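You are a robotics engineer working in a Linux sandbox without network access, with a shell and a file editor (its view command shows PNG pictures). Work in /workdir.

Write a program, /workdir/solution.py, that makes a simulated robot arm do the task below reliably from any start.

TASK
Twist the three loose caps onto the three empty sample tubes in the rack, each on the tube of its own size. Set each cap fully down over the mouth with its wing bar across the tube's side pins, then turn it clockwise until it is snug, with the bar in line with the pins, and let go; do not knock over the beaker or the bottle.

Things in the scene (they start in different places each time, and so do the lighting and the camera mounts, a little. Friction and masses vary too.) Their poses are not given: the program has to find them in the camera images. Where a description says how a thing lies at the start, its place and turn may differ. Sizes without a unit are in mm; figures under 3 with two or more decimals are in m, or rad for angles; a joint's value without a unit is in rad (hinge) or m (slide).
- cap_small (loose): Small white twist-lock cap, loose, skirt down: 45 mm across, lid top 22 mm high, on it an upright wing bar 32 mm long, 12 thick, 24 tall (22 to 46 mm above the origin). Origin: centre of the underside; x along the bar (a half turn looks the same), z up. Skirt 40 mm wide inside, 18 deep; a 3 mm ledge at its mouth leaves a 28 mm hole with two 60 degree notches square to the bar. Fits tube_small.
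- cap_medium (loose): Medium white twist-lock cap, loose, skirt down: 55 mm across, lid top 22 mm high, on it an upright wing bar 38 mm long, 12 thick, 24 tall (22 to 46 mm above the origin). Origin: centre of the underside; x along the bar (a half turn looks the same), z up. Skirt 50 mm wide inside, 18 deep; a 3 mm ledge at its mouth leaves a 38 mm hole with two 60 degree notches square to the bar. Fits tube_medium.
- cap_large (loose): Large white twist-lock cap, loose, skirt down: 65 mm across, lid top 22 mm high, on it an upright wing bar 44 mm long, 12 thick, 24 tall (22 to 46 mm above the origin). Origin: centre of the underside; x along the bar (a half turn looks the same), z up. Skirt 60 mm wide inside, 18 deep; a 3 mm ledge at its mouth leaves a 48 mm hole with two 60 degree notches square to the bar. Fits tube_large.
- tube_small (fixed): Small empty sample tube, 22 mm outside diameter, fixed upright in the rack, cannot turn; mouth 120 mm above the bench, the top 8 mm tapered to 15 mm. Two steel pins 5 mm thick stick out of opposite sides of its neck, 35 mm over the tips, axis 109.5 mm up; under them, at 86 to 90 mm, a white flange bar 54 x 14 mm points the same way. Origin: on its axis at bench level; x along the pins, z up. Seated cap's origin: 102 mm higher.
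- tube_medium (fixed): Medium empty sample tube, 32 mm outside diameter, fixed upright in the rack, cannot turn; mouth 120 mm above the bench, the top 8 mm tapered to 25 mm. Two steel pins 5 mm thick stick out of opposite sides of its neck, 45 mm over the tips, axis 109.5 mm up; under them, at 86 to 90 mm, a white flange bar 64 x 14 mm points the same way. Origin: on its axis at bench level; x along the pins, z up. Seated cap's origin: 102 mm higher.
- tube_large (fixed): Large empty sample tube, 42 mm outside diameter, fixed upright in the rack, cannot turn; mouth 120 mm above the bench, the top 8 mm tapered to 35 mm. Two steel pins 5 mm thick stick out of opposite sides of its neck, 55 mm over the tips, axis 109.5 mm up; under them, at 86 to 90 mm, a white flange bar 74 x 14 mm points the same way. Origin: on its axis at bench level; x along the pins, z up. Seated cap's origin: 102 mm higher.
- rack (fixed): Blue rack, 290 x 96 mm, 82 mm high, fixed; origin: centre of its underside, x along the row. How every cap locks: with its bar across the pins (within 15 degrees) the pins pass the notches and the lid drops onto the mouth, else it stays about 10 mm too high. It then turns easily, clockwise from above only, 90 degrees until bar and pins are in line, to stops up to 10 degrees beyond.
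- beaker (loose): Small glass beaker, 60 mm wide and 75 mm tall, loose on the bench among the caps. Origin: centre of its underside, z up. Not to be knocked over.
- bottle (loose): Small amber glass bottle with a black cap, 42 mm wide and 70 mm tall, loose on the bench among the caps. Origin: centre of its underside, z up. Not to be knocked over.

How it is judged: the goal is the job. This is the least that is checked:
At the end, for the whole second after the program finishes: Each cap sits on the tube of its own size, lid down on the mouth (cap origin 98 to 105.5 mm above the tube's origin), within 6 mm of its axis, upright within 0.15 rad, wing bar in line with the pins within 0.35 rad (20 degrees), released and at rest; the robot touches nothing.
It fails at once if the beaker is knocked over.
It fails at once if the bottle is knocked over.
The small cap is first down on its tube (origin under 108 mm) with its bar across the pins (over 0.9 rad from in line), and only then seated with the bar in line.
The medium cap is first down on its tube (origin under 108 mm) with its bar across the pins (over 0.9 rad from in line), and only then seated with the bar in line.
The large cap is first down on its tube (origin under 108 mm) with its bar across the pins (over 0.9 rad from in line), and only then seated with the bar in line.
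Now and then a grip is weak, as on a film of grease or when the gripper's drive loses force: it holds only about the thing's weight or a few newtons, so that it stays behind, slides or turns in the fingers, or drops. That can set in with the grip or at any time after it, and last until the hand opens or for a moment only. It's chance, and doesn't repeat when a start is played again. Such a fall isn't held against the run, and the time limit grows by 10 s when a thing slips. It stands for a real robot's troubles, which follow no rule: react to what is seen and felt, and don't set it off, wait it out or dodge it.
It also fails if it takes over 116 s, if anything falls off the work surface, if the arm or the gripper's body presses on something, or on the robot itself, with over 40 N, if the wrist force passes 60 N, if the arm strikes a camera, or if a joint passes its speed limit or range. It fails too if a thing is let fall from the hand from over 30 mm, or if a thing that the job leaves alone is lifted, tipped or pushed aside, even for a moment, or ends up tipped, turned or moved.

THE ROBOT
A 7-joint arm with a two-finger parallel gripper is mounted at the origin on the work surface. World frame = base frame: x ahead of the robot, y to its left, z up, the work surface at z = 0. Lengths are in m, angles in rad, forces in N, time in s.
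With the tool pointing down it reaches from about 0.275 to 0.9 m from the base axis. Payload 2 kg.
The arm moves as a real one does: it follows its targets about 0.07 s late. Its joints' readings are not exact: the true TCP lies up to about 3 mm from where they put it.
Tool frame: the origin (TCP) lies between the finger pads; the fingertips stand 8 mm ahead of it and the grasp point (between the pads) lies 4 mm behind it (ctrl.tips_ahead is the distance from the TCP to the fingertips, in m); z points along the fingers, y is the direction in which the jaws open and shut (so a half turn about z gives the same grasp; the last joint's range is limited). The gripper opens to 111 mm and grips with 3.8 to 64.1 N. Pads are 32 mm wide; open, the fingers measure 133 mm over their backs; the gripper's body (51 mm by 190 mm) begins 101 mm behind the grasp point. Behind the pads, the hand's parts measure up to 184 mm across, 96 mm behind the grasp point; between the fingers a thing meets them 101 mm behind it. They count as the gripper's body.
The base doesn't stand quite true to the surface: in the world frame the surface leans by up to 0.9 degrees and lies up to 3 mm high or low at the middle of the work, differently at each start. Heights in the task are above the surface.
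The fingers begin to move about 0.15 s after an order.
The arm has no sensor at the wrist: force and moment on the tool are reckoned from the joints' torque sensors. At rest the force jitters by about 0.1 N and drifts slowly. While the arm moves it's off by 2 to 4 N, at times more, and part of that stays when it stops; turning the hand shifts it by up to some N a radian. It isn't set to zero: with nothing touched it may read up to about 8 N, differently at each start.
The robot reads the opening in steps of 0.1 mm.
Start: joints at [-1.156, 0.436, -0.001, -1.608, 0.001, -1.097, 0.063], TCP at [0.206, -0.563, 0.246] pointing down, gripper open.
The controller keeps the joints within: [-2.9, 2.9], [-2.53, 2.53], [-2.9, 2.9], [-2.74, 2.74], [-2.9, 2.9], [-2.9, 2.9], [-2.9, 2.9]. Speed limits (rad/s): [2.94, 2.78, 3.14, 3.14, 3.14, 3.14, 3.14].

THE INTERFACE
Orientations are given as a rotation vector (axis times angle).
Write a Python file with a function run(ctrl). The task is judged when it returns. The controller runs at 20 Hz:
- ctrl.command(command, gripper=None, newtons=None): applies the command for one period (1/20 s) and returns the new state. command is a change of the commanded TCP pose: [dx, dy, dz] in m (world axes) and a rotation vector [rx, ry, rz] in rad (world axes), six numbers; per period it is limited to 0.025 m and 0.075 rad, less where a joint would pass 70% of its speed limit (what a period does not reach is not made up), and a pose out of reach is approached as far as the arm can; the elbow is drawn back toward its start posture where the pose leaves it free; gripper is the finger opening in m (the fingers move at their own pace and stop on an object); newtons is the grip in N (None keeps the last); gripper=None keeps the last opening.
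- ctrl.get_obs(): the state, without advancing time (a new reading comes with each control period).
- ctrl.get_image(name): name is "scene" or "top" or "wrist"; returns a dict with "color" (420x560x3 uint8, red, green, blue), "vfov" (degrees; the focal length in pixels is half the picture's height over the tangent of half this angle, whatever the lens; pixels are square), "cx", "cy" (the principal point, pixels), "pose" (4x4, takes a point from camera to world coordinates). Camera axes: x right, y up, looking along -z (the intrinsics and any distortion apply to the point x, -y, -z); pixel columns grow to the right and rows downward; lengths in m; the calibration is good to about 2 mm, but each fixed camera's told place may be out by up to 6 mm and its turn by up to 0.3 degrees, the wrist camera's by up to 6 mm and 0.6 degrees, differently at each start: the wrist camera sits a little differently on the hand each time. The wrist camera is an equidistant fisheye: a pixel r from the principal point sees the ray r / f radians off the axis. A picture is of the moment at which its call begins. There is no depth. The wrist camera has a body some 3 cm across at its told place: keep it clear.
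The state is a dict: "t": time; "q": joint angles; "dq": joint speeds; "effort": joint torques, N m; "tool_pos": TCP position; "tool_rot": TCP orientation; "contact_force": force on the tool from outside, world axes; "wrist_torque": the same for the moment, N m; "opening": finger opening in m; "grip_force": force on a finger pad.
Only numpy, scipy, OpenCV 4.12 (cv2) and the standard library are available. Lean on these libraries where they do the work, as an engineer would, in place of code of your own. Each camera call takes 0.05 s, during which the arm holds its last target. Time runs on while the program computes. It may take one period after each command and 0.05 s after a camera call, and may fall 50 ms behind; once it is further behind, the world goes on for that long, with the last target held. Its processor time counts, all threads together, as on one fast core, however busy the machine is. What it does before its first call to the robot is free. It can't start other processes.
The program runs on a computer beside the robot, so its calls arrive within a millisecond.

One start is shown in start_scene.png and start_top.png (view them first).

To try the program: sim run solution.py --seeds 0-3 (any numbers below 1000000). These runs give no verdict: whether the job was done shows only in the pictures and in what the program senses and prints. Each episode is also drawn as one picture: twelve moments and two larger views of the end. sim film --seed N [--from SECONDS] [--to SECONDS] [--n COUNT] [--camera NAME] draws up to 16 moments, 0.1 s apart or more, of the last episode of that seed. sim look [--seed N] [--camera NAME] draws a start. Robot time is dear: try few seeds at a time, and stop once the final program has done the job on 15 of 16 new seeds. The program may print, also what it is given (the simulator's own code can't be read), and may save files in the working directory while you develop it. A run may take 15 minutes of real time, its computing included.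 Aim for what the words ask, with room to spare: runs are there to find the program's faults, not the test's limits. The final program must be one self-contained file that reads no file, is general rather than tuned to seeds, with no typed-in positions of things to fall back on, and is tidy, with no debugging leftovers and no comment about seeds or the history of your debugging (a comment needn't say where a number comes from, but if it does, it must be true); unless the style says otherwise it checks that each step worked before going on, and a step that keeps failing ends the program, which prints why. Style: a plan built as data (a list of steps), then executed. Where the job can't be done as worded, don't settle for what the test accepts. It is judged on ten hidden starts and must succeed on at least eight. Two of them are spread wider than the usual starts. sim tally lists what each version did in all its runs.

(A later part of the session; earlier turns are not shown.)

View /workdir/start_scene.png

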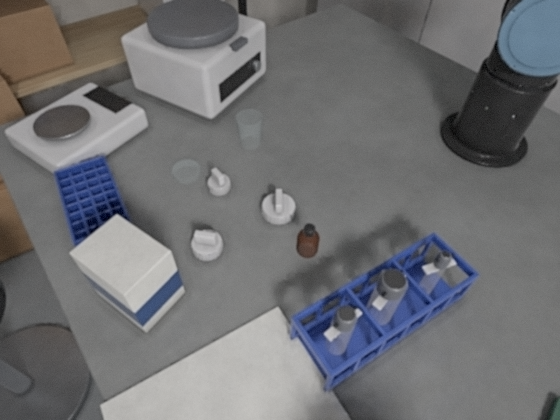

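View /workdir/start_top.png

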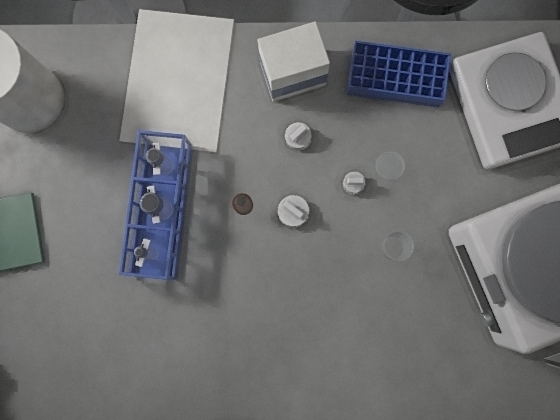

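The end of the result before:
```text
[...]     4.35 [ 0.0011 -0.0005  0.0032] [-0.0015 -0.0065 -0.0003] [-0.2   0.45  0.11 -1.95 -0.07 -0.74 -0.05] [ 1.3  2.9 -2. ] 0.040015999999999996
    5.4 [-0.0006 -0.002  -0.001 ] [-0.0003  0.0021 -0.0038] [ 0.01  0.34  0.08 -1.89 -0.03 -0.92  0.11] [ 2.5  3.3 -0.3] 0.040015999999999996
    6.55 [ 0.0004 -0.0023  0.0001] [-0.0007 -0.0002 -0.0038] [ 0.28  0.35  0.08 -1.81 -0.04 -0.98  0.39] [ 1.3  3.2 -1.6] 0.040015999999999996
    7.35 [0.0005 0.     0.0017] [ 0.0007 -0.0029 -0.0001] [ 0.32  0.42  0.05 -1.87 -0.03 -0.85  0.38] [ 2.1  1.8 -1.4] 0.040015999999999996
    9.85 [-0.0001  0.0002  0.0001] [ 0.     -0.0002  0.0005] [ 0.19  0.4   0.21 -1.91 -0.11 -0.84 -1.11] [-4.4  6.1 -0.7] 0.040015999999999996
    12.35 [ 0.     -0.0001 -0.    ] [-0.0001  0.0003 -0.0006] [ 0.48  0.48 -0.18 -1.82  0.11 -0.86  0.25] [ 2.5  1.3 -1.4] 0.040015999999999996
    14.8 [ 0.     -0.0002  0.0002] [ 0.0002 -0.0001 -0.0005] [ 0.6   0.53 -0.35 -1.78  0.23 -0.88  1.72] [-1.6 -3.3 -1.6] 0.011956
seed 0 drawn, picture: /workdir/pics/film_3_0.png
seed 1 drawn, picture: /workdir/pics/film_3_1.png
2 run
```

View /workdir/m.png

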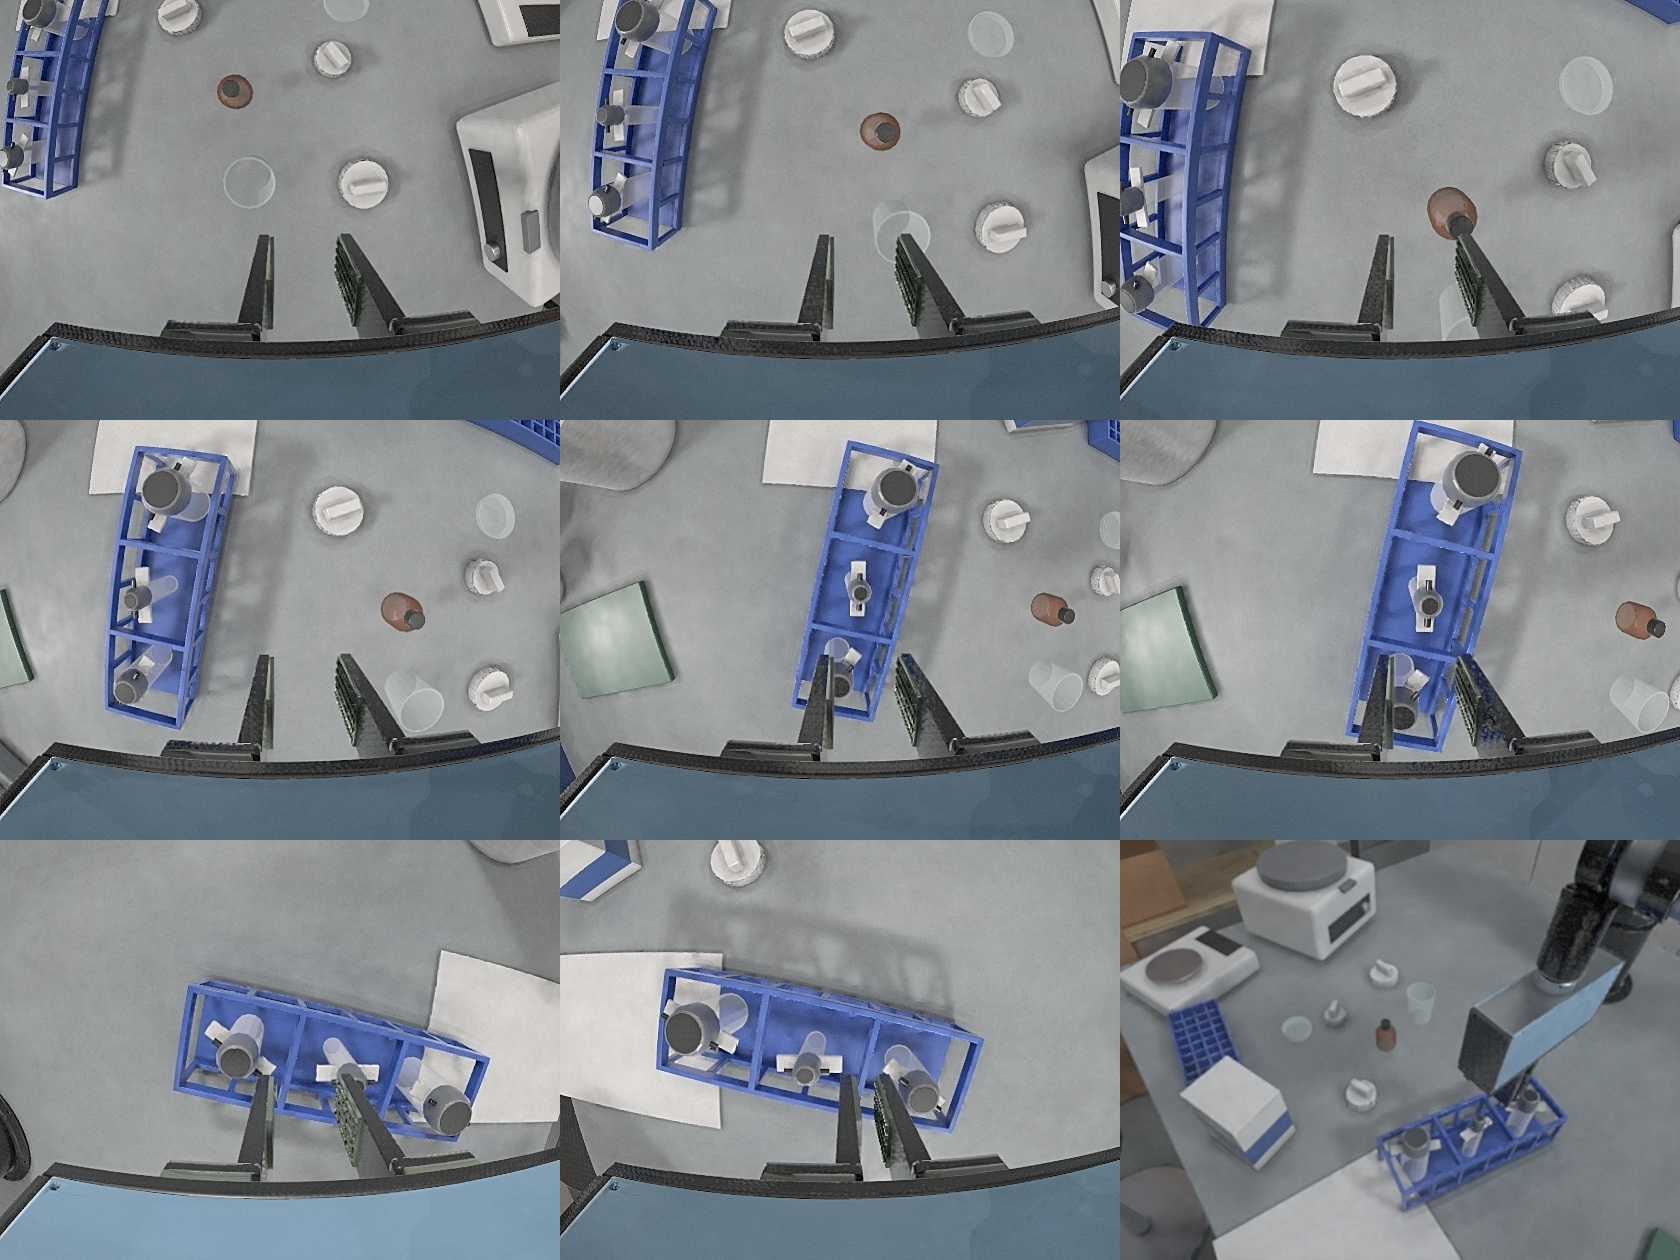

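```bash
cd /workdir; python3 -c "
import cv2,numpy as np,pickle
from scipy.spatial.transform import Rotation as Ro
np.set_printoptions(precision=4,suppress=True)
for f in (0,1):
  L=pickle.load(open(f'data/p1_{f}.pk','rb'))
  for n,im,o in L[2:6]:
    T=np.eye(4);T[:3,:3]=Ro.from_rotvec(o['tool_rot']).as_matrix();T[:3,3]=o['tool_pos']
    X=np.linalg.inv(T)@im['pose'];print(X[:3,3],Ro.from_matrix(X[:3,:3]).as_rotvec(),im['vfov'],im['cx'],im['cy'])
L=pickle.load(open('data/p1_0.pk','rb'))
L1=pickle.load(open('data/p1_1.pk','rb'))
def cr(L,i,x,y,w=60): return cv2.resize(L[i][1]['color'][max(y-w,0):max(y-w,0)+2*w,x-w:x+w,::-1],(480,480),interpolation=cv2.INTER_CUBIC)
a=[cr(L,8,350,60),cr(L,8,308,180),cr(L,9,240,205),cr(L,5,245,85),cr(L,5,450,165),cr(L,3,363,185)]
cv2.imwrite('m.png',np.vstack([np.hstack(a[:3]),np.hstack(a[3:])]))
I=[l[1]['color'][...,::-1] for l in L1[3:]]
cv2.imwrite('m2.png',np.vstack([np.hstack(I[:3]),np.hstack(I[3:6]),np.hstack(I[6:9])]))"
```

View /workdir/m.png

View /workdir/m2.png

```text
[ 0.0826 -0.0135 -0.1877] [2.0811 2.0822 0.2741] 65.70646984690485 281.65489223140395 207.2201128510311
[ 0.0825 -0.0133 -0.1877] [2.0807 2.0825 0.2744] 65.70646984690485 281.65489223140395 207.2201128510311
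[ 0.0825 -0.0131 -0.1875] [2.0802 2.0828 0.2746] 65.70646984690485 281.65489223140395 207.2201128510311
[ 0.0826 -0.0134 -0.1882] [2.0815 2.0827 0.273 ] 65.70646984690485 281.65489223140395 207.2201128510311
[ 0.0826 -0.0135 -0.1877] [2.0811 2.0822 0.2742] 65.70646984690485 281.65489223140395 207.2201128510311
[ 0.0825 -0.0133 -0.1877] [2.0807 2.0825 0.2743] 65.70646984690485 281.65489223140395 207.2201128510311
[ 0.0825 -0.0131 -0.1875] [2.0802 2.0828 0.2746] 65.70646984690485 281.65489223140395 207.2201128510311
[ 0.0826 -0.0134 -0.1882] [2.0815 2.0827 0.273 ] 65.70646984690485 281.65489223140395 207.2201128510311
```

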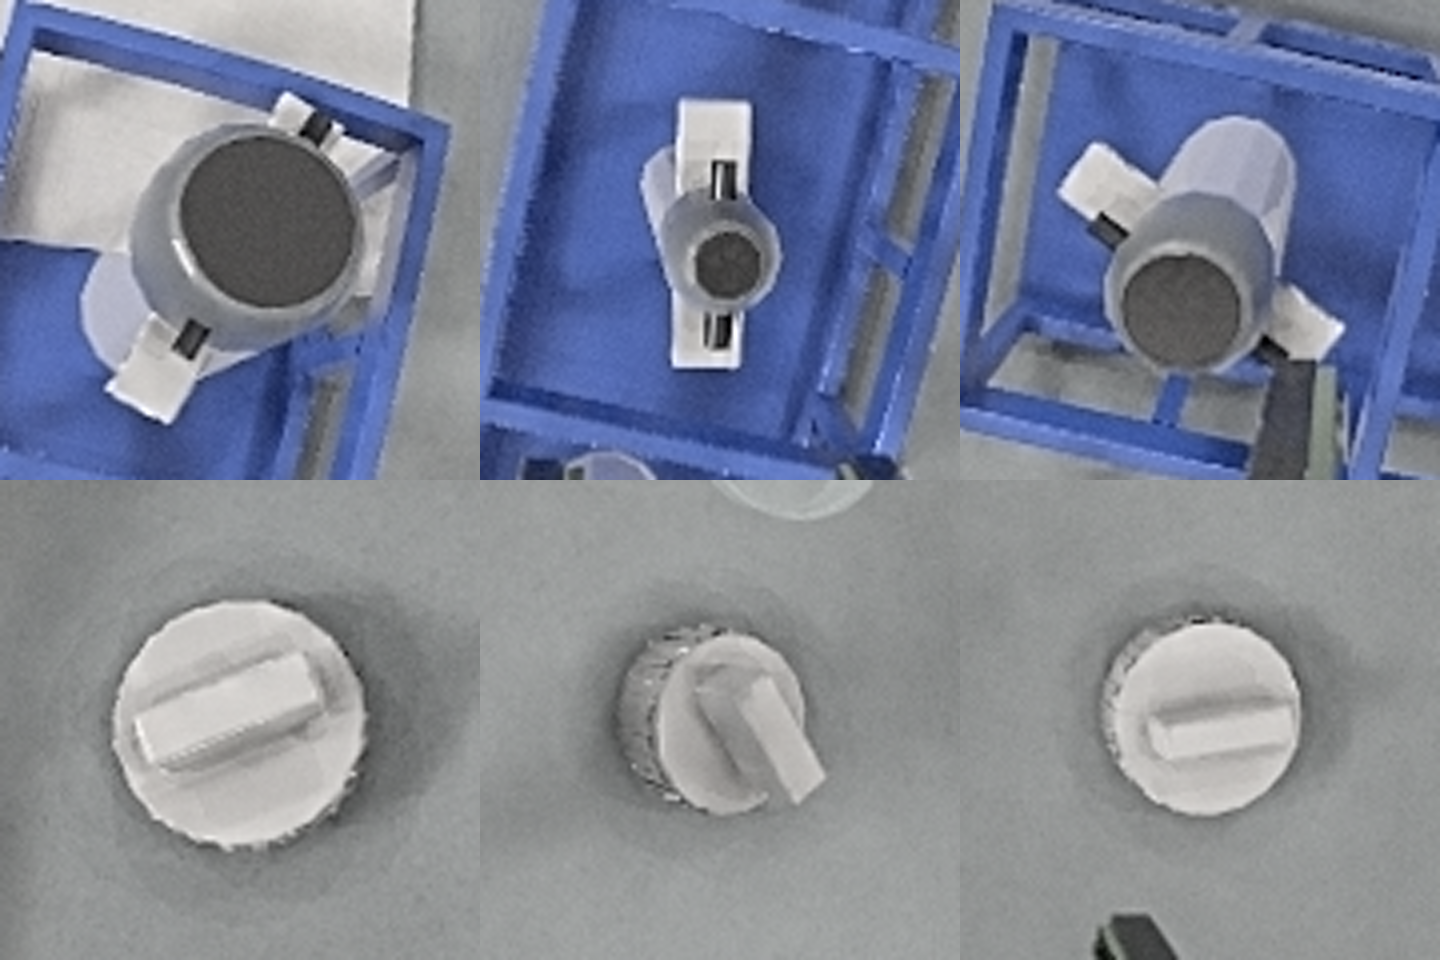

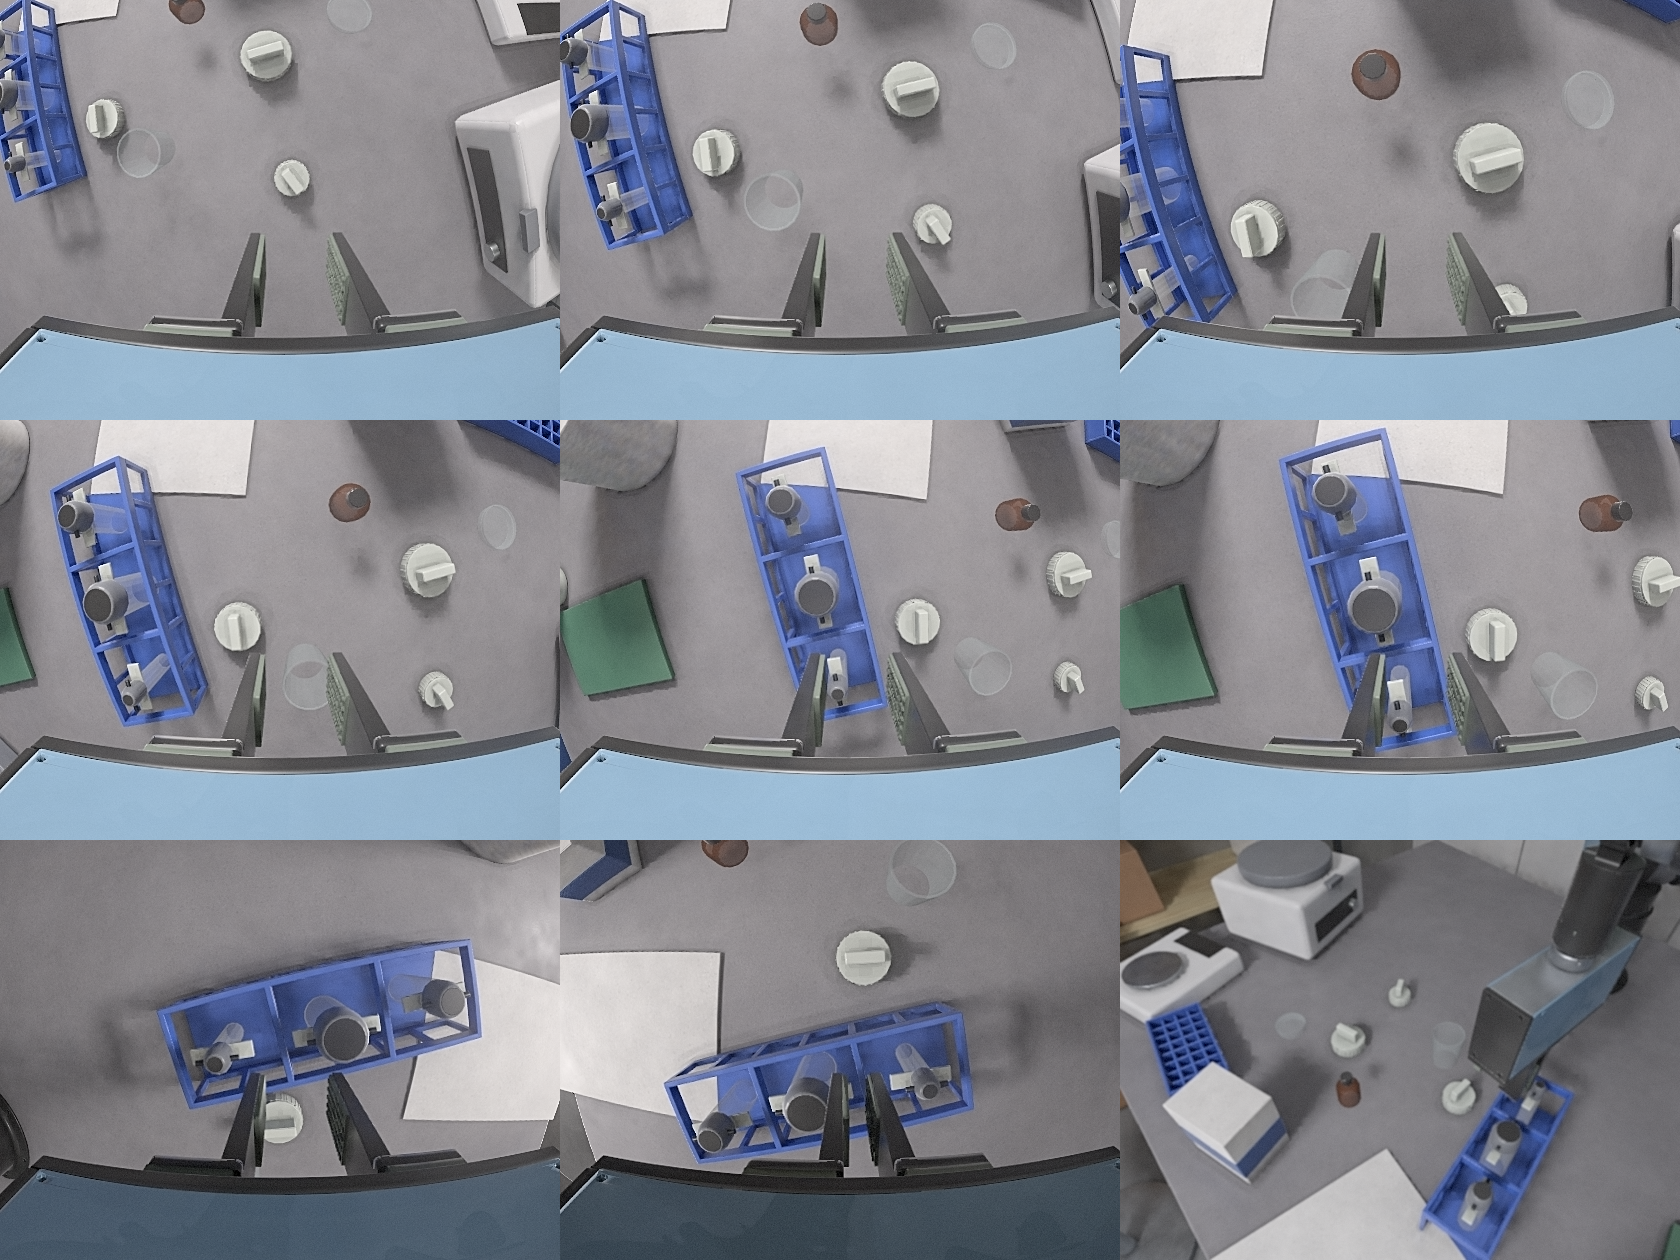

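```bash
cd /workdir; cat > probe2.py <<'E'
import pickle, os
def run(ctrl):
    log=[(n,ctrl.get_image(n),ctrl.get_obs()) for n in ('top','scene')]
    pickle.dump(log,open(f'data/top_{len([f for f in os.listdir("data") if f.startswith("top")])}.pk','wb'))
E
sim run probe2.py --seeds 2-17 | tail -1
cat > vis.py <<'E'
import cv2
import numpy as np
from scipy.ndimage import maximum_filter
from scipy.optimize import least_squares
from scipy.spatial.transform import Rotation

SIZES = ("small", "medium", "large")
CAP_RADIUS = dict(zip(SIZES, (0.0225, 0.0275, 0.0325)))
BAR_HALF = dict(zip(SIZES, (0.016, 0.019, 0.022)))
TUBE_RADIUS = dict(zip(SIZES, (0.011, 0.016, 0.021)))
LID_Z, BAR_Z, BAR_THICK = 0.022, 0.046, 0.012
MOUTH_Z, FLANGE_Z, SEAT_Z = 0.120, 0.090, 0.102
RACK_LENGTH, RACK_WIDTH, RACK_Z = 0.290, 0.096, 0.082

def sample(image, pixels):
    flat = pixels.reshape(-1, 2).astype(np.float32)
    pad = -len(flat) % 1024
    grid = np.pad(flat, ((0, pad), (0, 0))).reshape(-1, 1024, 2)
    out = cv2.remap(image, grid, None, cv2.INTER_LINEAR)
    return out.reshape(-1, *image.shape[2:])[:len(flat)].reshape(pixels.shape[:-1] + image.shape[2:])

class View:
    def __init__(s, name, im, o):
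        s.color=im['color']; s.pose=im['pose']; s.fisheye=name=='wrist'
        s.f=210/np.tan(np.radians(im['vfov'])/2); s.c=np.array([im['cx'],im['cy']])
        s.gray=cv2.GaussianBlur(cv2.cvtColor(s.color,cv2.COLOR_RGB2GRAY).astype(np.float32),(0,0),0.7)
        s.o=o
    def project(s,P):
        p=(P-s.pose[:3,3])@s.pose[:3,:3]*[1,-1,-1]
        if s.fisheye:
            r=np.hypot(p[...,0],p[...,1])+1e-12; k=np.arctan2(r,p[...,2])/r
        else: k=1/p[...,2]
        return s.c+s.f*k[...,None]*p[...,:2]
def grid(x0,x1,y0,y1,z,step):
    X,Y=np.meshgrid(np.arange(x0,x1,step),np.arange(y0,y1,step),indexing='ij')
    return np.dstack([X,Y,np.full_like(X,z)])
E
cat > t1.py <<'E'
from vis import *
import pickle
out=[]
for i in range(16):
    v=View(*pickle.load(open(f'data/top_{i}.pk','rb'))[0])
    G=grid(0.2,0.85,-0.55,0.45,0.082,0.002)[::-1,::-1]
    out.append(sample(v.color,v.project(G))[...,::-1])
cv2.imwrite('m.png',np.vstack([np.hstack(out[i:i+4]) for i in range(0,16,4)]))
out=[]
L=pickle.load(open(f'data/p1_0.pk','rb'))
for z in (0.09,0.12,0.15):
  r=[]
  for k in (0,1,2,3):
    v=View(*L[k]); G=grid(0.15,0.6,-0.75,-0.3,z,0.001)[::-1,::-1]
    r.append(sample(v.color,v.project(G))[...,::-1])
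  out.append(np.hstack(r))
cv2.imwrite('m2.png',np.vstack(out))
E
python3 t1.py
```

View /workdir/m.png

View /workdir/m2.png

```text
16 run
```

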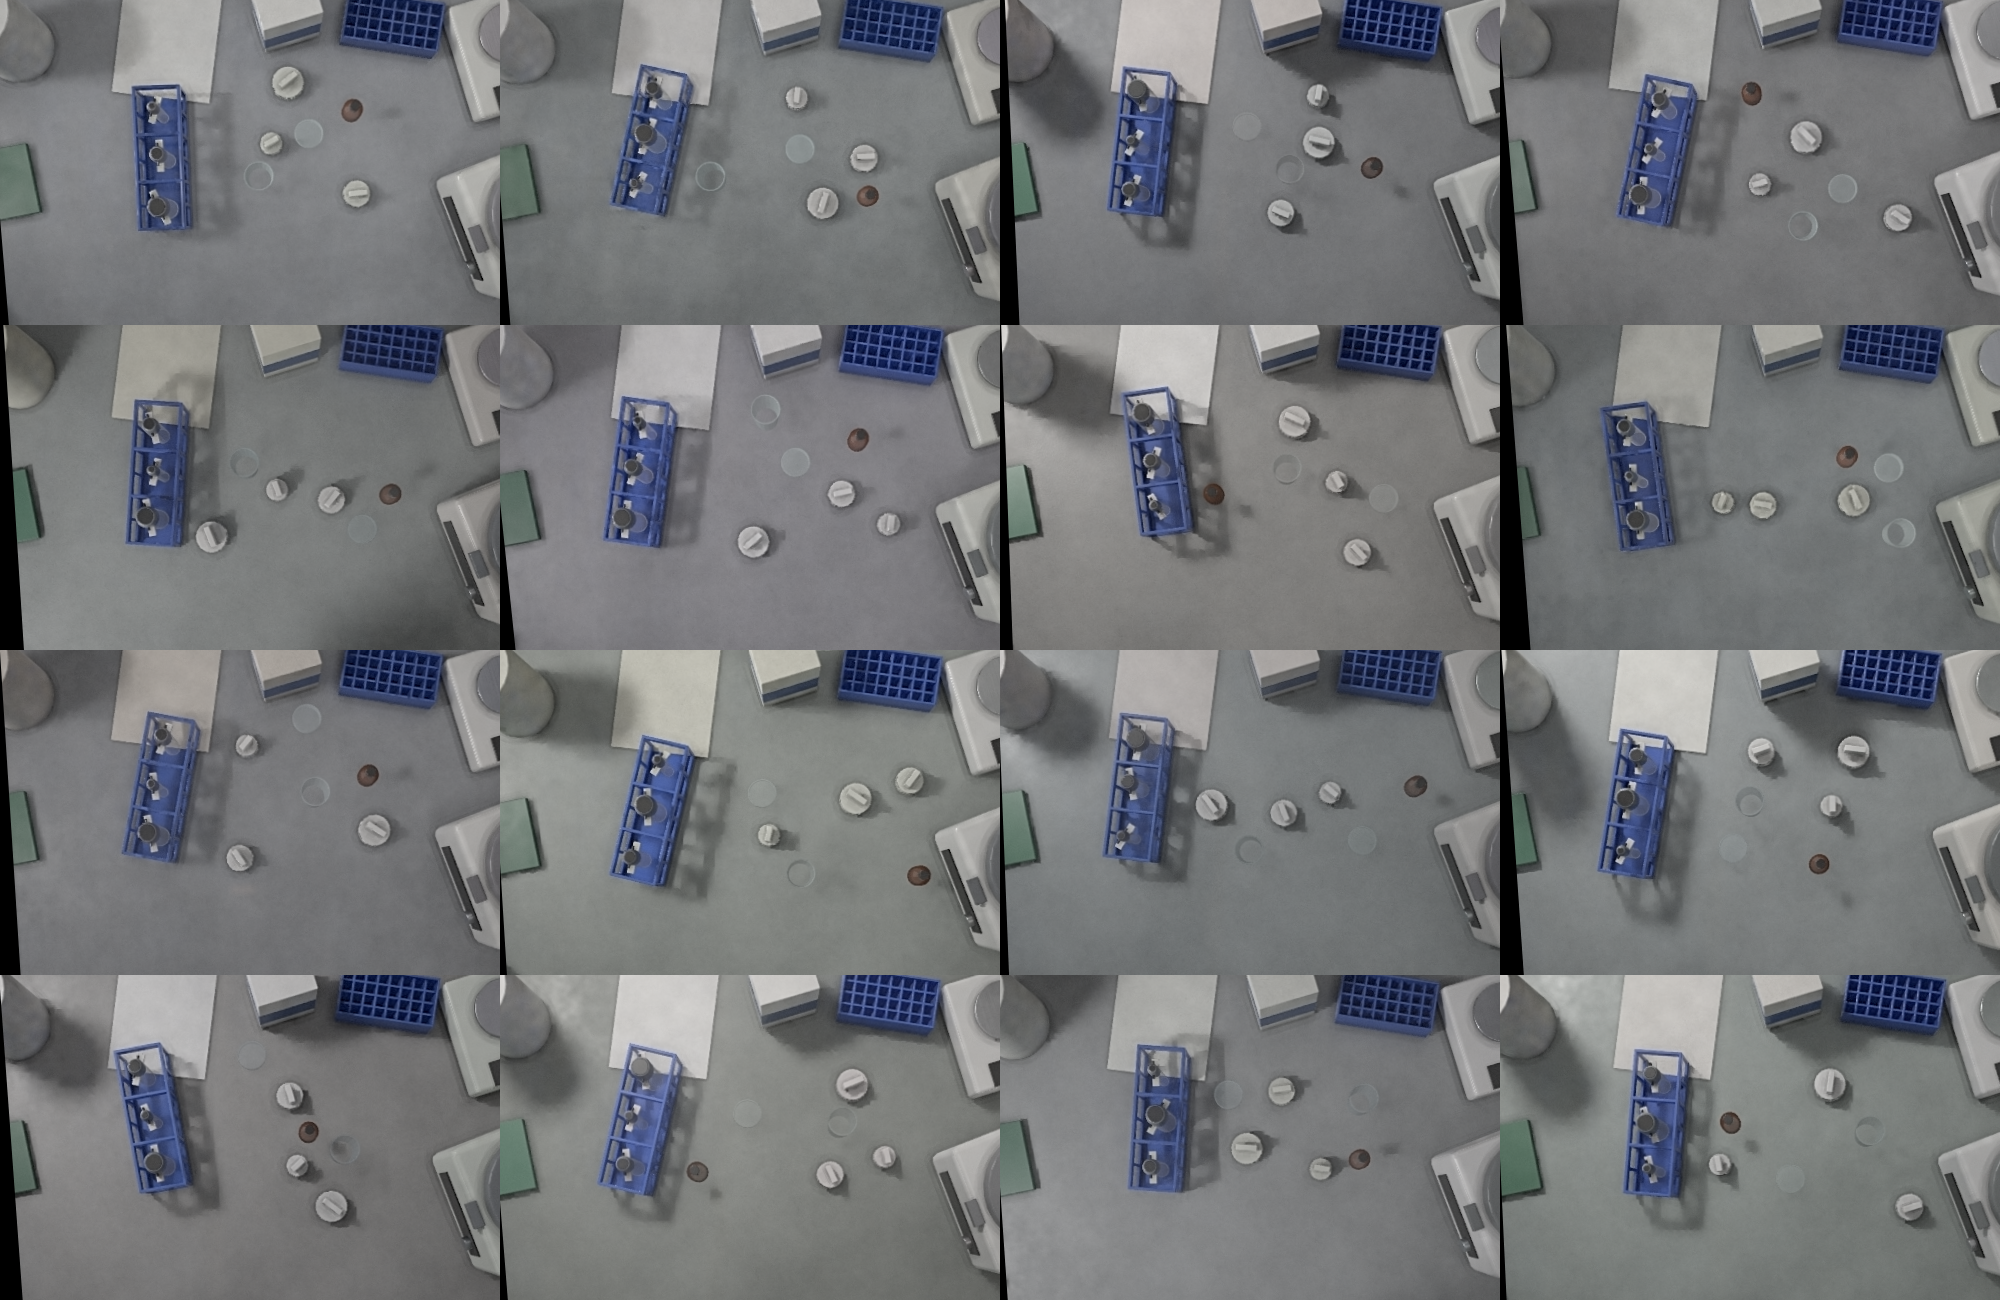

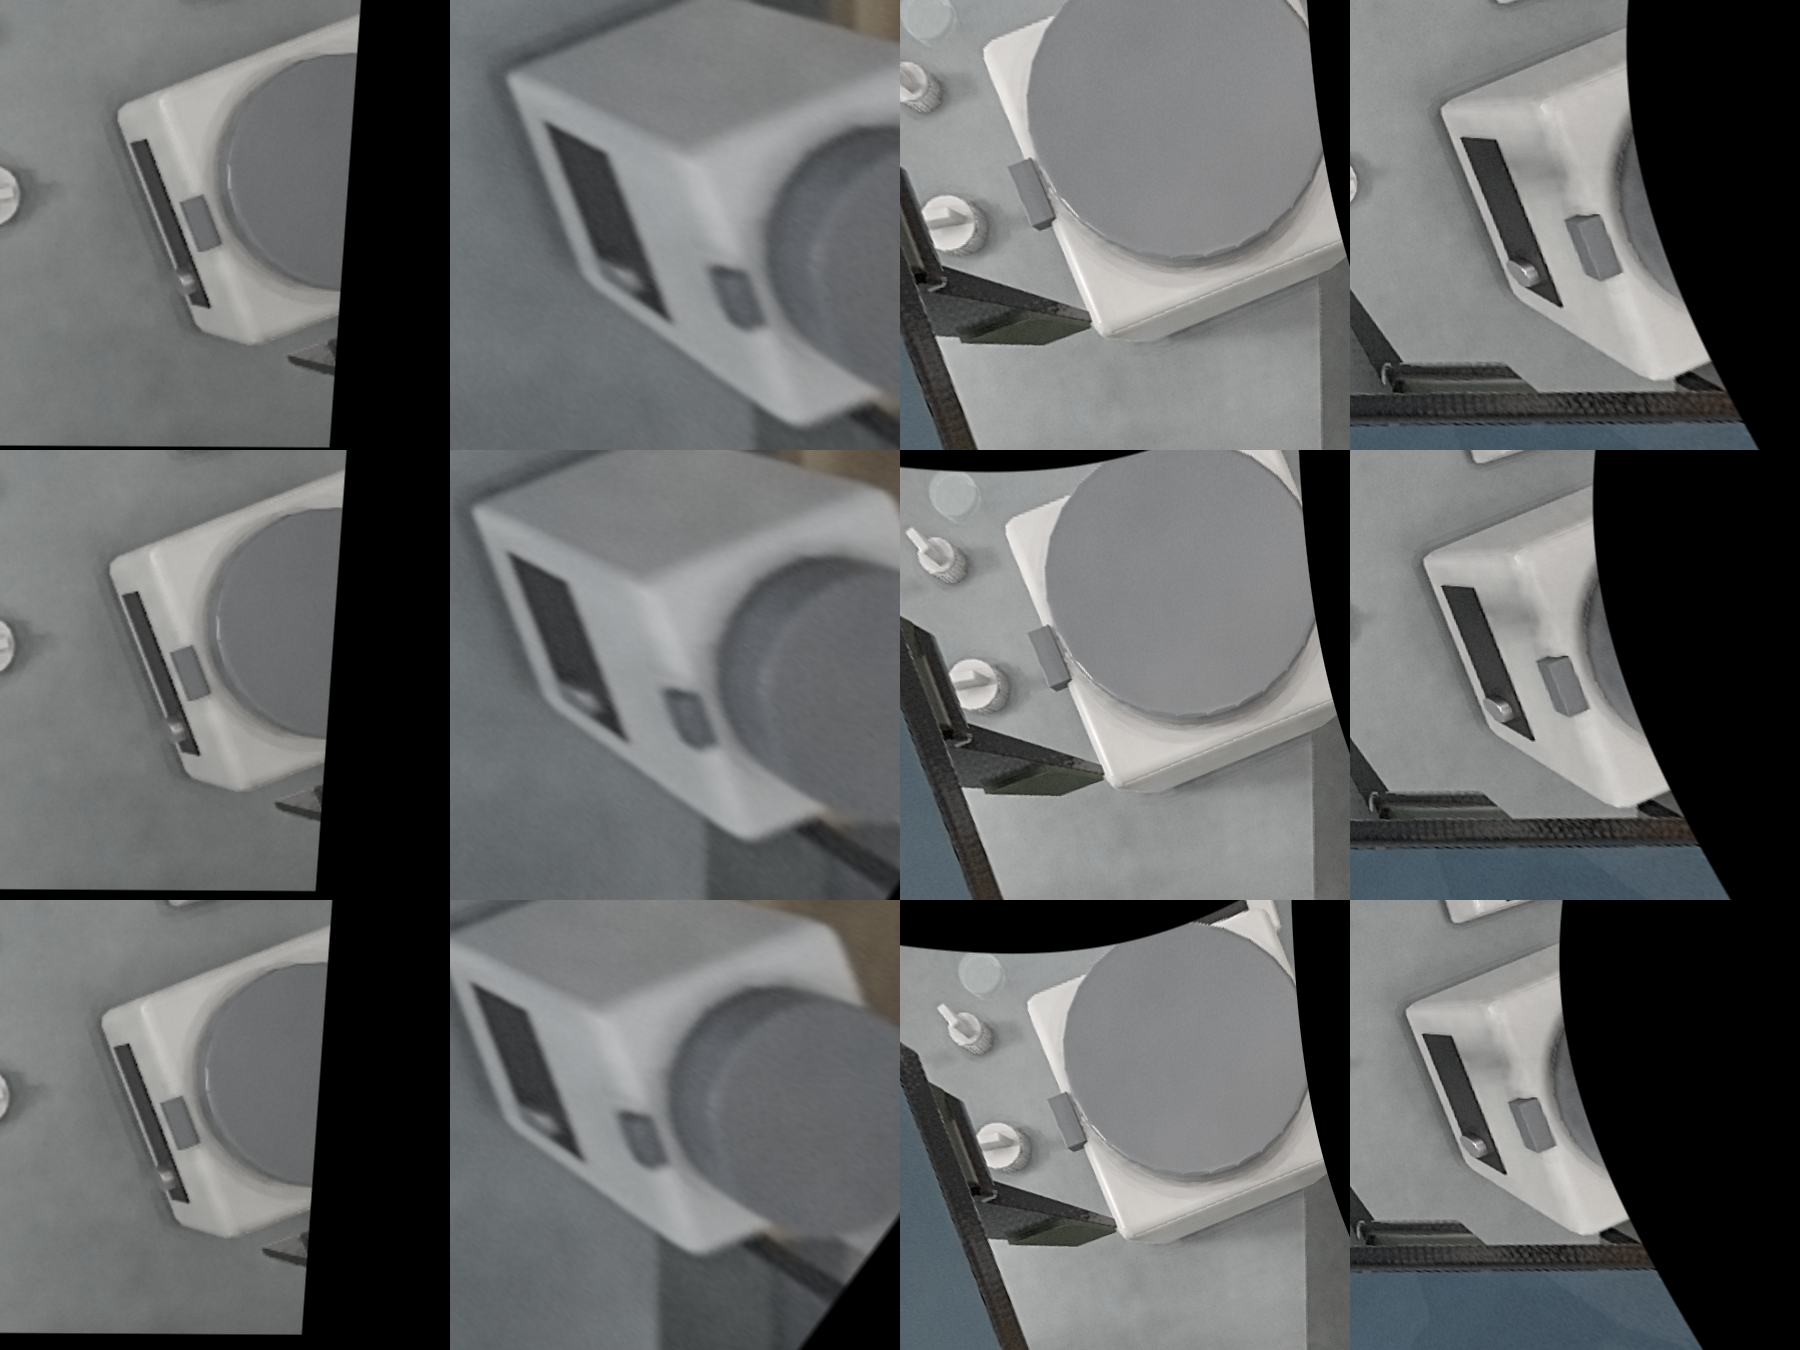

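```bash
cd /workdir; cat > vis.py <<'E'
import itertools
from dataclasses import dataclass, field

import cv2
import numpy as np
from scipy.ndimage import maximum_filter
from scipy.optimize import least_squares
from scipy.spatial.transform import Rotation

SIZES = ("small", "medium", "large")
CAP_RADIUS = dict(zip(SIZES, (0.0225, 0.0275, 0.0325)))
BAR_HALF = dict(zip(SIZES, (0.016, 0.019, 0.022)))
TUBE_RADIUS = dict(zip(SIZES, (0.011, 0.016, 0.021)))
LID_Z, BAR_Z, BAR_THICK = 0.022, 0.046, 0.012
MOUTH_Z, FLANGE_Z, SEAT_Z = 0.120, 0.090, 0.102
RACK_LENGTH, RACK_WIDTH, RACK_Z = 0.290, 0.096, 0.082
MOUTH_INSET = 0.0045
UP = np.array([0.0, 0.0, 1.0])


# ---------------------------------------------------------------- geometry

def frame(position, rotation=Rotation.identity()):
    pose = np.eye(4)
    pose[:3, :3], pose[:3, 3] = rotation.as_matrix(), position
    return pose


def upright(position, yaw):
    return frame(position, Rotation.from_rotvec(UP * yaw))


def nudge(six):
    return frame(six[:3], Rotation.from_rotvec(six[3:]))


def apply(pose, points):
    return points @ pose[:3, :3].T + pose[:3, 3]


def yaw_of(pose):
    return np.arctan2(pose[1, 0], pose[0, 0])


def heading(yaw):
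    return np.array([np.cos(yaw), np.sin(yaw), 0.0])


def half_turn(angle):
    """The angle, give or take half turns, that is nearest to zero."""
    return (angle + np.pi / 2) % np.pi - np.pi / 2


def box(xs, ys, zs):
    return np.array(list(itertools.product(xs, ys, zs)))


def plane(centre, reach, step):
    """A square grid of points, level with and around the centre."""
    ticks = np.arange(-reach, reach + step / 2, step)
    return centre + box(ticks, ticks, [0.0]).reshape(len(ticks), len(ticks), 3)


# ---------------------------------------------------------------- pictures

def sample(image, pixels):
    """Interpolates the image at an array of (column, row) pairs."""
    flat = pixels.reshape(-1, 2).astype(np.float32)
    rows = np.pad(flat, ((0, -len(flat) % 256), (0, 0))).reshape(-1, 256, 2)
    values = cv2.remap(image, rows, None, cv2.INTER_LINEAR, borderMode=cv2.BORDER_REPLICATE)
    depth = image.shape[2:]
    return values.reshape(-1, *depth)[:len(flat)].reshape(pixels.shape[:-1] + depth)


class View:
    """A picture with its camera model. `mount` corrects the camera's told pose."""

    def __init__(self, image, state=None, mount=np.eye(4)):
        self.color, self.told, self.mount = image["color"], image["pose"], mount
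        self.fisheye = state is not None
        self.focal = self.color.shape[0] / 2 / np.tan(np.radians(image["vfov"]) / 2)
        self.centre = np.array([image["cx"], image["cy"]])
        gray = cv2.cvtColor(self.color, cv2.COLOR_RGB2GRAY).astype(np.float32)
        self.light = np.log(cv2.GaussianBlur(gray, (0, 0), 0.7) + 30)
        self.free = np.zeros(gray.shape, np.uint8)
        self.free[4:-4, 4:-4] = 1
        if self.fisheye:
            self.tool = frame(state["tool_pos"], Rotation.from_rotvec(state["tool_rot"]))
            self._mask_hand(state["opening"] / 2)

    @property
    def pose(self):
        return self.told @ self.mount

    def project(self, points):
        pose = self.pose
        p = (points - pose[:3, 3]) @ pose[:3, :3] * [1, -1, -1]
        if self.fisheye:
            r = np.hypot(p[..., 0], p[..., 1]) + 1e-12
            scale = np.arctan2(r, p[..., 2]) / r
        else:
            scale = 1 / p[..., 2]
        return self.centre + self.focal * scale[..., None] * p[..., :2]

    def outline(self, points):
        return cv2.convexHull(np.round(self.project(points)).astype(np.int32))

    def _mask_hand(self, gap):
        for side in (-1, 1):
            tip = box((-0.018, 0.018), side * (gap + np.array([-0.002, 0.011])), [0.010])
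            root = box((-0.018, 0.018), side * (gap + np.array([-0.002, 0.022])), [-0.090])
            cv2.fillConvexPoly(self.free, self.outline(apply(self.tool, np.r_[tip, root])), 0)
        body = box((-0.03, 0.033), np.linspace(-0.1, 0.1, 9), [-0.098])
        cv2.fillConvexPoly(self.free, self.outline(apply(self.tool, body)), 0)


# ---------------------------------------------------------------- edge models

def circle_edge(radius, z, count):
    """Edges are rows of: a point, and the way from it toward the darker side."""
    angle = np.linspace(0, 2 * np.pi, count, endpoint=False)
    out = np.c_[np.cos(angle), np.sin(angle), 0 * angle]
    return np.c_[radius * out + UP * z, out]


def oblong_edge(start, end, half_width, z):
    """The sides of a bar along x, between start and end on both halves, and its two ends."""
    rows = []
    for sx, sy in itertools.product((-1, 1), repeat=2):
        rows += [(sx * x, sy * half_width, z, 0, sy, 0) for x in np.linspace(start, end - 0.002, 6)]
        rows += [(sx * end, sy * y * half_width, z, sx, 0, 0) for y in (0.2, 0.6)]
    return np.array(rows)


def lid_edge(size):
    return circle_edge(CAP_RADIUS[size], LID_Z, 72)


def bar_edge(size):
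    return oblong_edge(0.002, BAR_HALF[size], BAR_THICK / 2, BAR_Z)


def mouth_edge(size):
    return circle_edge(TUBE_RADIUS[size] - MOUTH_INSET, MOUTH_Z, 40) * [1, 1, 1, -1, -1, 0]


def flange_edge(size):
    return oblong_edge(TUBE_RADIUS[size] + 0.006, TUBE_RADIUS[size] + 0.016, 0.007, FLANGE_Z)


def contrast(view, edge, poses):
    """For each pose, how well the picture shows the edge there, from -1 to 1."""
    turn, shift = poses[:, :3, :3].transpose(0, 2, 1), poses[:, None, :3, 3]
    bright, dark = (view.project((edge[:, :3] + k * edge[:, 3:]) @ turn + shift)
                    for k in (-0.0012, 0.0012))
    step = np.tanh((sample(view.light, bright) - sample(view.light, dark)) / 0.12)
    seen = sample(view.free, dark)
    return (step * seen).sum(1) / np.maximum(seen.sum(1), 0.4 * len(edge))


def shifted(pose, reach, step):
    places = plane(pose[:3, 3], reach, step).reshape(-1, 3)
    poses = np.tile(pose, (len(places), 1, 1))
    poses[:, :3, 3] = places
    return poses


def best_yaw(views, edge, pose):
    poses = np.array([upright(pose[:3, 3], a) for a in np.radians(np.arange(-90, 90, 2))])
    return poses[np.argmax(sum(contrast(view, edge, poses) for view in views))]


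def match(view, edge, pose, reach, hidden_by=None):
    """Seeks each visible edge point along its normal in the picture.

    Returns the model points found, their normals and pixels, and how many were visible.
    """
    points, normals = edge[:, :3], edge[:, 3:]
    at = view.project(apply(pose, points))
    along = view.project(apply(pose, points + 1e-4 * np.cross(UP, normals))) - at
    along /= np.linalg.norm(along, axis=1, keepdims=True)
    across = along[:, ::-1] * [1, -1]
    outward = view.project(apply(pose, points + 1e-4 * normals)) - at
    across *= np.sign((across * outward).sum(1, keepdims=True))
    free = view.free
    if hidden_by is not None:
        free = cv2.fillConvexPoly(free.copy(), view.outline(apply(pose, hidden_by)), 0)
    seen = sample(free, at) > 0
    offsets = np.arange(-reach - 1.5, reach + 1.6, 0.5)
    line = at[:, None] + offsets[:, None] * across[:, None]
    profile = sum(sample(view.light, line + k * along[:, None]) for k in (-1, 0, 1)) / 3
    fall, offsets = profile[:, :-4] - profile[:, 4:], offsets[2:-2]
    index, rows = 1 + np.argmax(fall[:, 1:-1], axis=1), np.arange(len(at))
    before, peak, after = (fall[rows, index + k] for k in (-1, 0, 1))
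    found = seen & (peak > 0.025) & (peak >= before) & (peak >= after)
    offset = offsets[index] + 0.25 * (before - after) / (before - 2 * peak + after - 1e-9)
    return points[found], across[found], (at + offset[:, None] * across)[found], seen.sum()


def misfit(view, pose, matches):
    points, across, pixels, _ = matches
    return ((view.project(apply(pose, points)) - pixels) * across).sum(1)


def soften(errors):
    """Residuals whose squares are a Cauchy loss of the pixel errors."""
    return np.sign(errors) * np.sqrt(np.log1p((errors / 0.7) ** 2))


def fit(views, edges, pose, spread, reaches=(5, 3, 2)):
    """Refines a pose on (edge, hidden_by) pairs; spread is the prior's six standard deviations.

    Returns the pose and, for each edge, the share of its visible points that agree with it.
    """
    spread, x = np.array(spread), np.zeros(6)
    for reach in reaches:
        found = [[(view, match(view, edge, pose @ nudge(x * spread), reach, hidden))
                  for view in views] for edge, hidden in edges]

        def errors(x):
            moved = pose @ nudge(x * spread)
            return [np.concatenate([misfit(view, moved, m) for view, m in part]) for part in found]

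        x = least_squares(lambda x: np.r_[soften(np.concatenate(errors(x))), x], x,
                          method="lm", ftol=1e-3).x
    support = [(np.abs(e) < 1.2).sum() / max(sum(m[3] for _, m in part), 12)
               for e, part in zip(errors(x), found)]
    return pose @ nudge(x * spread), support


def fit_cap(views, size, pose, spread):
    half, thick = BAR_HALF[size] + 0.002, BAR_THICK / 2 + 0.002
    bar = box((-half, half), (-thick, thick), (LID_Z, BAR_Z))
    return fit(views, [(lid_edge(size), bar), (bar_edge(size), None)], pose, spread)


# ---------------------------------------------------------------- detection

BENCH = plane(np.array([0.45, 0.0, 0.0]), 0.52, 0.002)


def find_rack(view):
    """The pose of the blue patch whose outline is most like the rack's."""
    grid = BENCH + UP * RACK_Z
    hsv = cv2.cvtColor(sample(view.color, view.project(grid)), cv2.COLOR_RGB2HSV)
    blue = cv2.inRange(hsv, (100, 90, 35), (130, 255, 255))
    blue = cv2.morphologyEx(blue, cv2.MORPH_CLOSE, np.ones((5, 5), np.uint8))
    best, pose = 0.06, None
    for contour in cv2.findContours(blue, cv2.RETR_EXTERNAL, cv2.CHAIN_APPROX_SIMPLE)[0]:
        corners = grid[contour[:, 0, 1], contour[:, 0, 0], :2].astype(np.float32)
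        centre, sides, angle = cv2.minAreaRect(corners * 1000)
        error = abs(max(sides) / 1000 - RACK_LENGTH) + abs(min(sides) / 1000 - RACK_WIDTH)
        if error < best:
            yaw = half_turn(np.radians(angle + (90 if sides[1] > sides[0] else 0)))
            best, pose = error, upright(np.r_[centre, 0] / 1000, yaw)
    return pose


def find_discs(view, grid):
    """Cap-sized patches brighter than their surroundings: (score, size, place), best first."""
    light = sample(view.light, view.project(grid + UP * LID_Z))
    offsets = plane(np.zeros(3), 0.046, 0.002)
    distance = np.linalg.norm(offsets, axis=2)
    sector = np.floor(np.arctan2(offsets[..., 1], offsets[..., 0]) / (np.pi / 4)) % 8
    scores = []
    for radius in CAP_RADIUS.values():
        steps = []
        for k in range(8):
            inner = (sector == k) & (distance > radius - 0.010) & (distance < radius - 0.001)
            outer = (sector == k) & (distance > radius + 0.002) & (distance < radius + 0.009)
            steps.append(cv2.filter2D(light, -1, inner / inner.sum() - outer / outer.sum()))
        scores.append((np.min(steps, axis=0) + np.mean(steps, axis=0)) / 2)
    score, size = np.max(scores, axis=0), np.argmax(scores, axis=0)
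    peaks = np.argwhere((score == maximum_filter(score, 25)) & (score > 0.08))
    return sorted(((score[i, j], SIZES[size[i, j]], grid[i, j]) for i, j in peaks),
                  key=lambda disc: -disc[0])


def locate_cap(view, place):
    """The upright cap near a place, seen from above: size, pose and the fit's support."""
    poses = shifted(frame(place), 0.018, 0.0015)
    scores = np.array([contrast(view, lid_edge(size)[::2], poses) for size in SIZES])
    which, where = np.unravel_index(np.argmax(scores), scores.shape)
    size = SIZES[which]
    pose, _ = fit([view], [(lid_edge(size), None)], poses[where], [0.005] * 3 + [1e-6] * 3, (3,))
    pose = best_yaw([view], bar_edge(size), pose)
    return size, *fit_cap([view], size, pose, [0.005] * 3 + [0.005, 0.005, 0.1])


def locate_tubes(views, rack):
    """Rough poses of the tubes, one to each bay of the rack, by size."""
    bays = [shifted(rack @ frame((k * RACK_LENGTH / 3, 0, 0)), 0.021, 0.0015) for k in (-1, 0, 1)]
    scores = np.array([[[contrast(view, mouth_edge(size)[::2], bay) for view in views]
                        for size in SIZES] for bay in bays])
    peaks = scores.max(3).sum(2)
    order = max(itertools.permutations(range(3)), key=lambda order: peaks[order, range(3)].sum())
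    places = {size: np.array([bays[b][np.argmax(score)][:3, 3] for score in scores[b, s]])
              for s, (size, b) in enumerate(zip(SIZES, order))}
    return peaks, places
E
cat > t2.py <<'E'
from vis import *
import pickle,time
np.set_printoptions(precision=4,suppress=True,linewidth=150)
for i in range(16):
    v=View(pickle.load(open(f'data/top_{i}.pk','rb'))[0][1])
    t=time.process_time();r=find_rack(v); d=find_discs(v,BENCH)
    print(i,r[:2,3],round(yaw_of(r),2),[(round(float(s),2),z[0],*p[:2].round(2).tolist()) for s,z,p in d[:6]],round(time.process_time()-t,2))
for f in (0,1):
    L=pickle.load(open(f'data/p1_{f}.pk','rb'))
    top=View(L[0][1]); r=find_rack(top); d=find_discs(top,BENCH)
    V=[View(im,o) for n,im,o in L[3:11]]
    t=time.process_time();pk,pl=locate_tubes([V[k] for k in (4,6,7)],r);print(time.process_time()-t);print(r[:2,3],pk,pl)
    out=[]
    for k,v in enumerate(V):
        img=cv2.resize(v.color[...,::-1]*(0.7+0.3*v.free[...,None]),None,fx=2,fy=2).astype(np.uint8)
        if k<4:
          for s,z,p in d[:3]:
            t=time.process_time();size,pose,sup=locate_cap(v,p)
            print(k,z,size,pose[:3,3],round(yaw_of(pose),2),np.array(sup),round(time.process_time()-t,2))
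            for e in (lid_edge(size),bar_edge(size)):
                for q in v.project(apply(pose,e[:,:3])): cv2.circle(img,tuple(int(round(a*2+.5)) for a in q),1,(0,0,255),-1)
        out.append(img)
    cv2.imwrite(f'm{f}.png',np.vstack([np.hstack(out[1:3]),np.hstack([out[3],out[7]])]))
E
python3 t2.py
```

View /workdir/m0.png

```text
0 [0.5333 0.1249] 0.05 [(0.33, 'l', 0.7, -0.13), (0.3, 'm', 0.47, -0.27), (0.28, 's', 0.57, -0.09), (0.19, 's', 0.83, -0.41), (0.17, 'l', 0.43, -0.52), (0.15, 's', 0.62, 0.14)] 0.38
Traceback (most recent call last):
  File "/workdir/t2.py", line 7, in <module>
    print(i,r[:2,3],round(yaw_of(r),2),[(round(float(s),2),z[0],*p[:2].round(2).tolist()) for s,z,p in d[:6]],round(time.process_time()-t,2))
            ~^^^^^^
TypeError: 'NoneType' object is not subscriptable
```

```text
The path /workdir/m0.png does not exist. Please provide a valid path.
```

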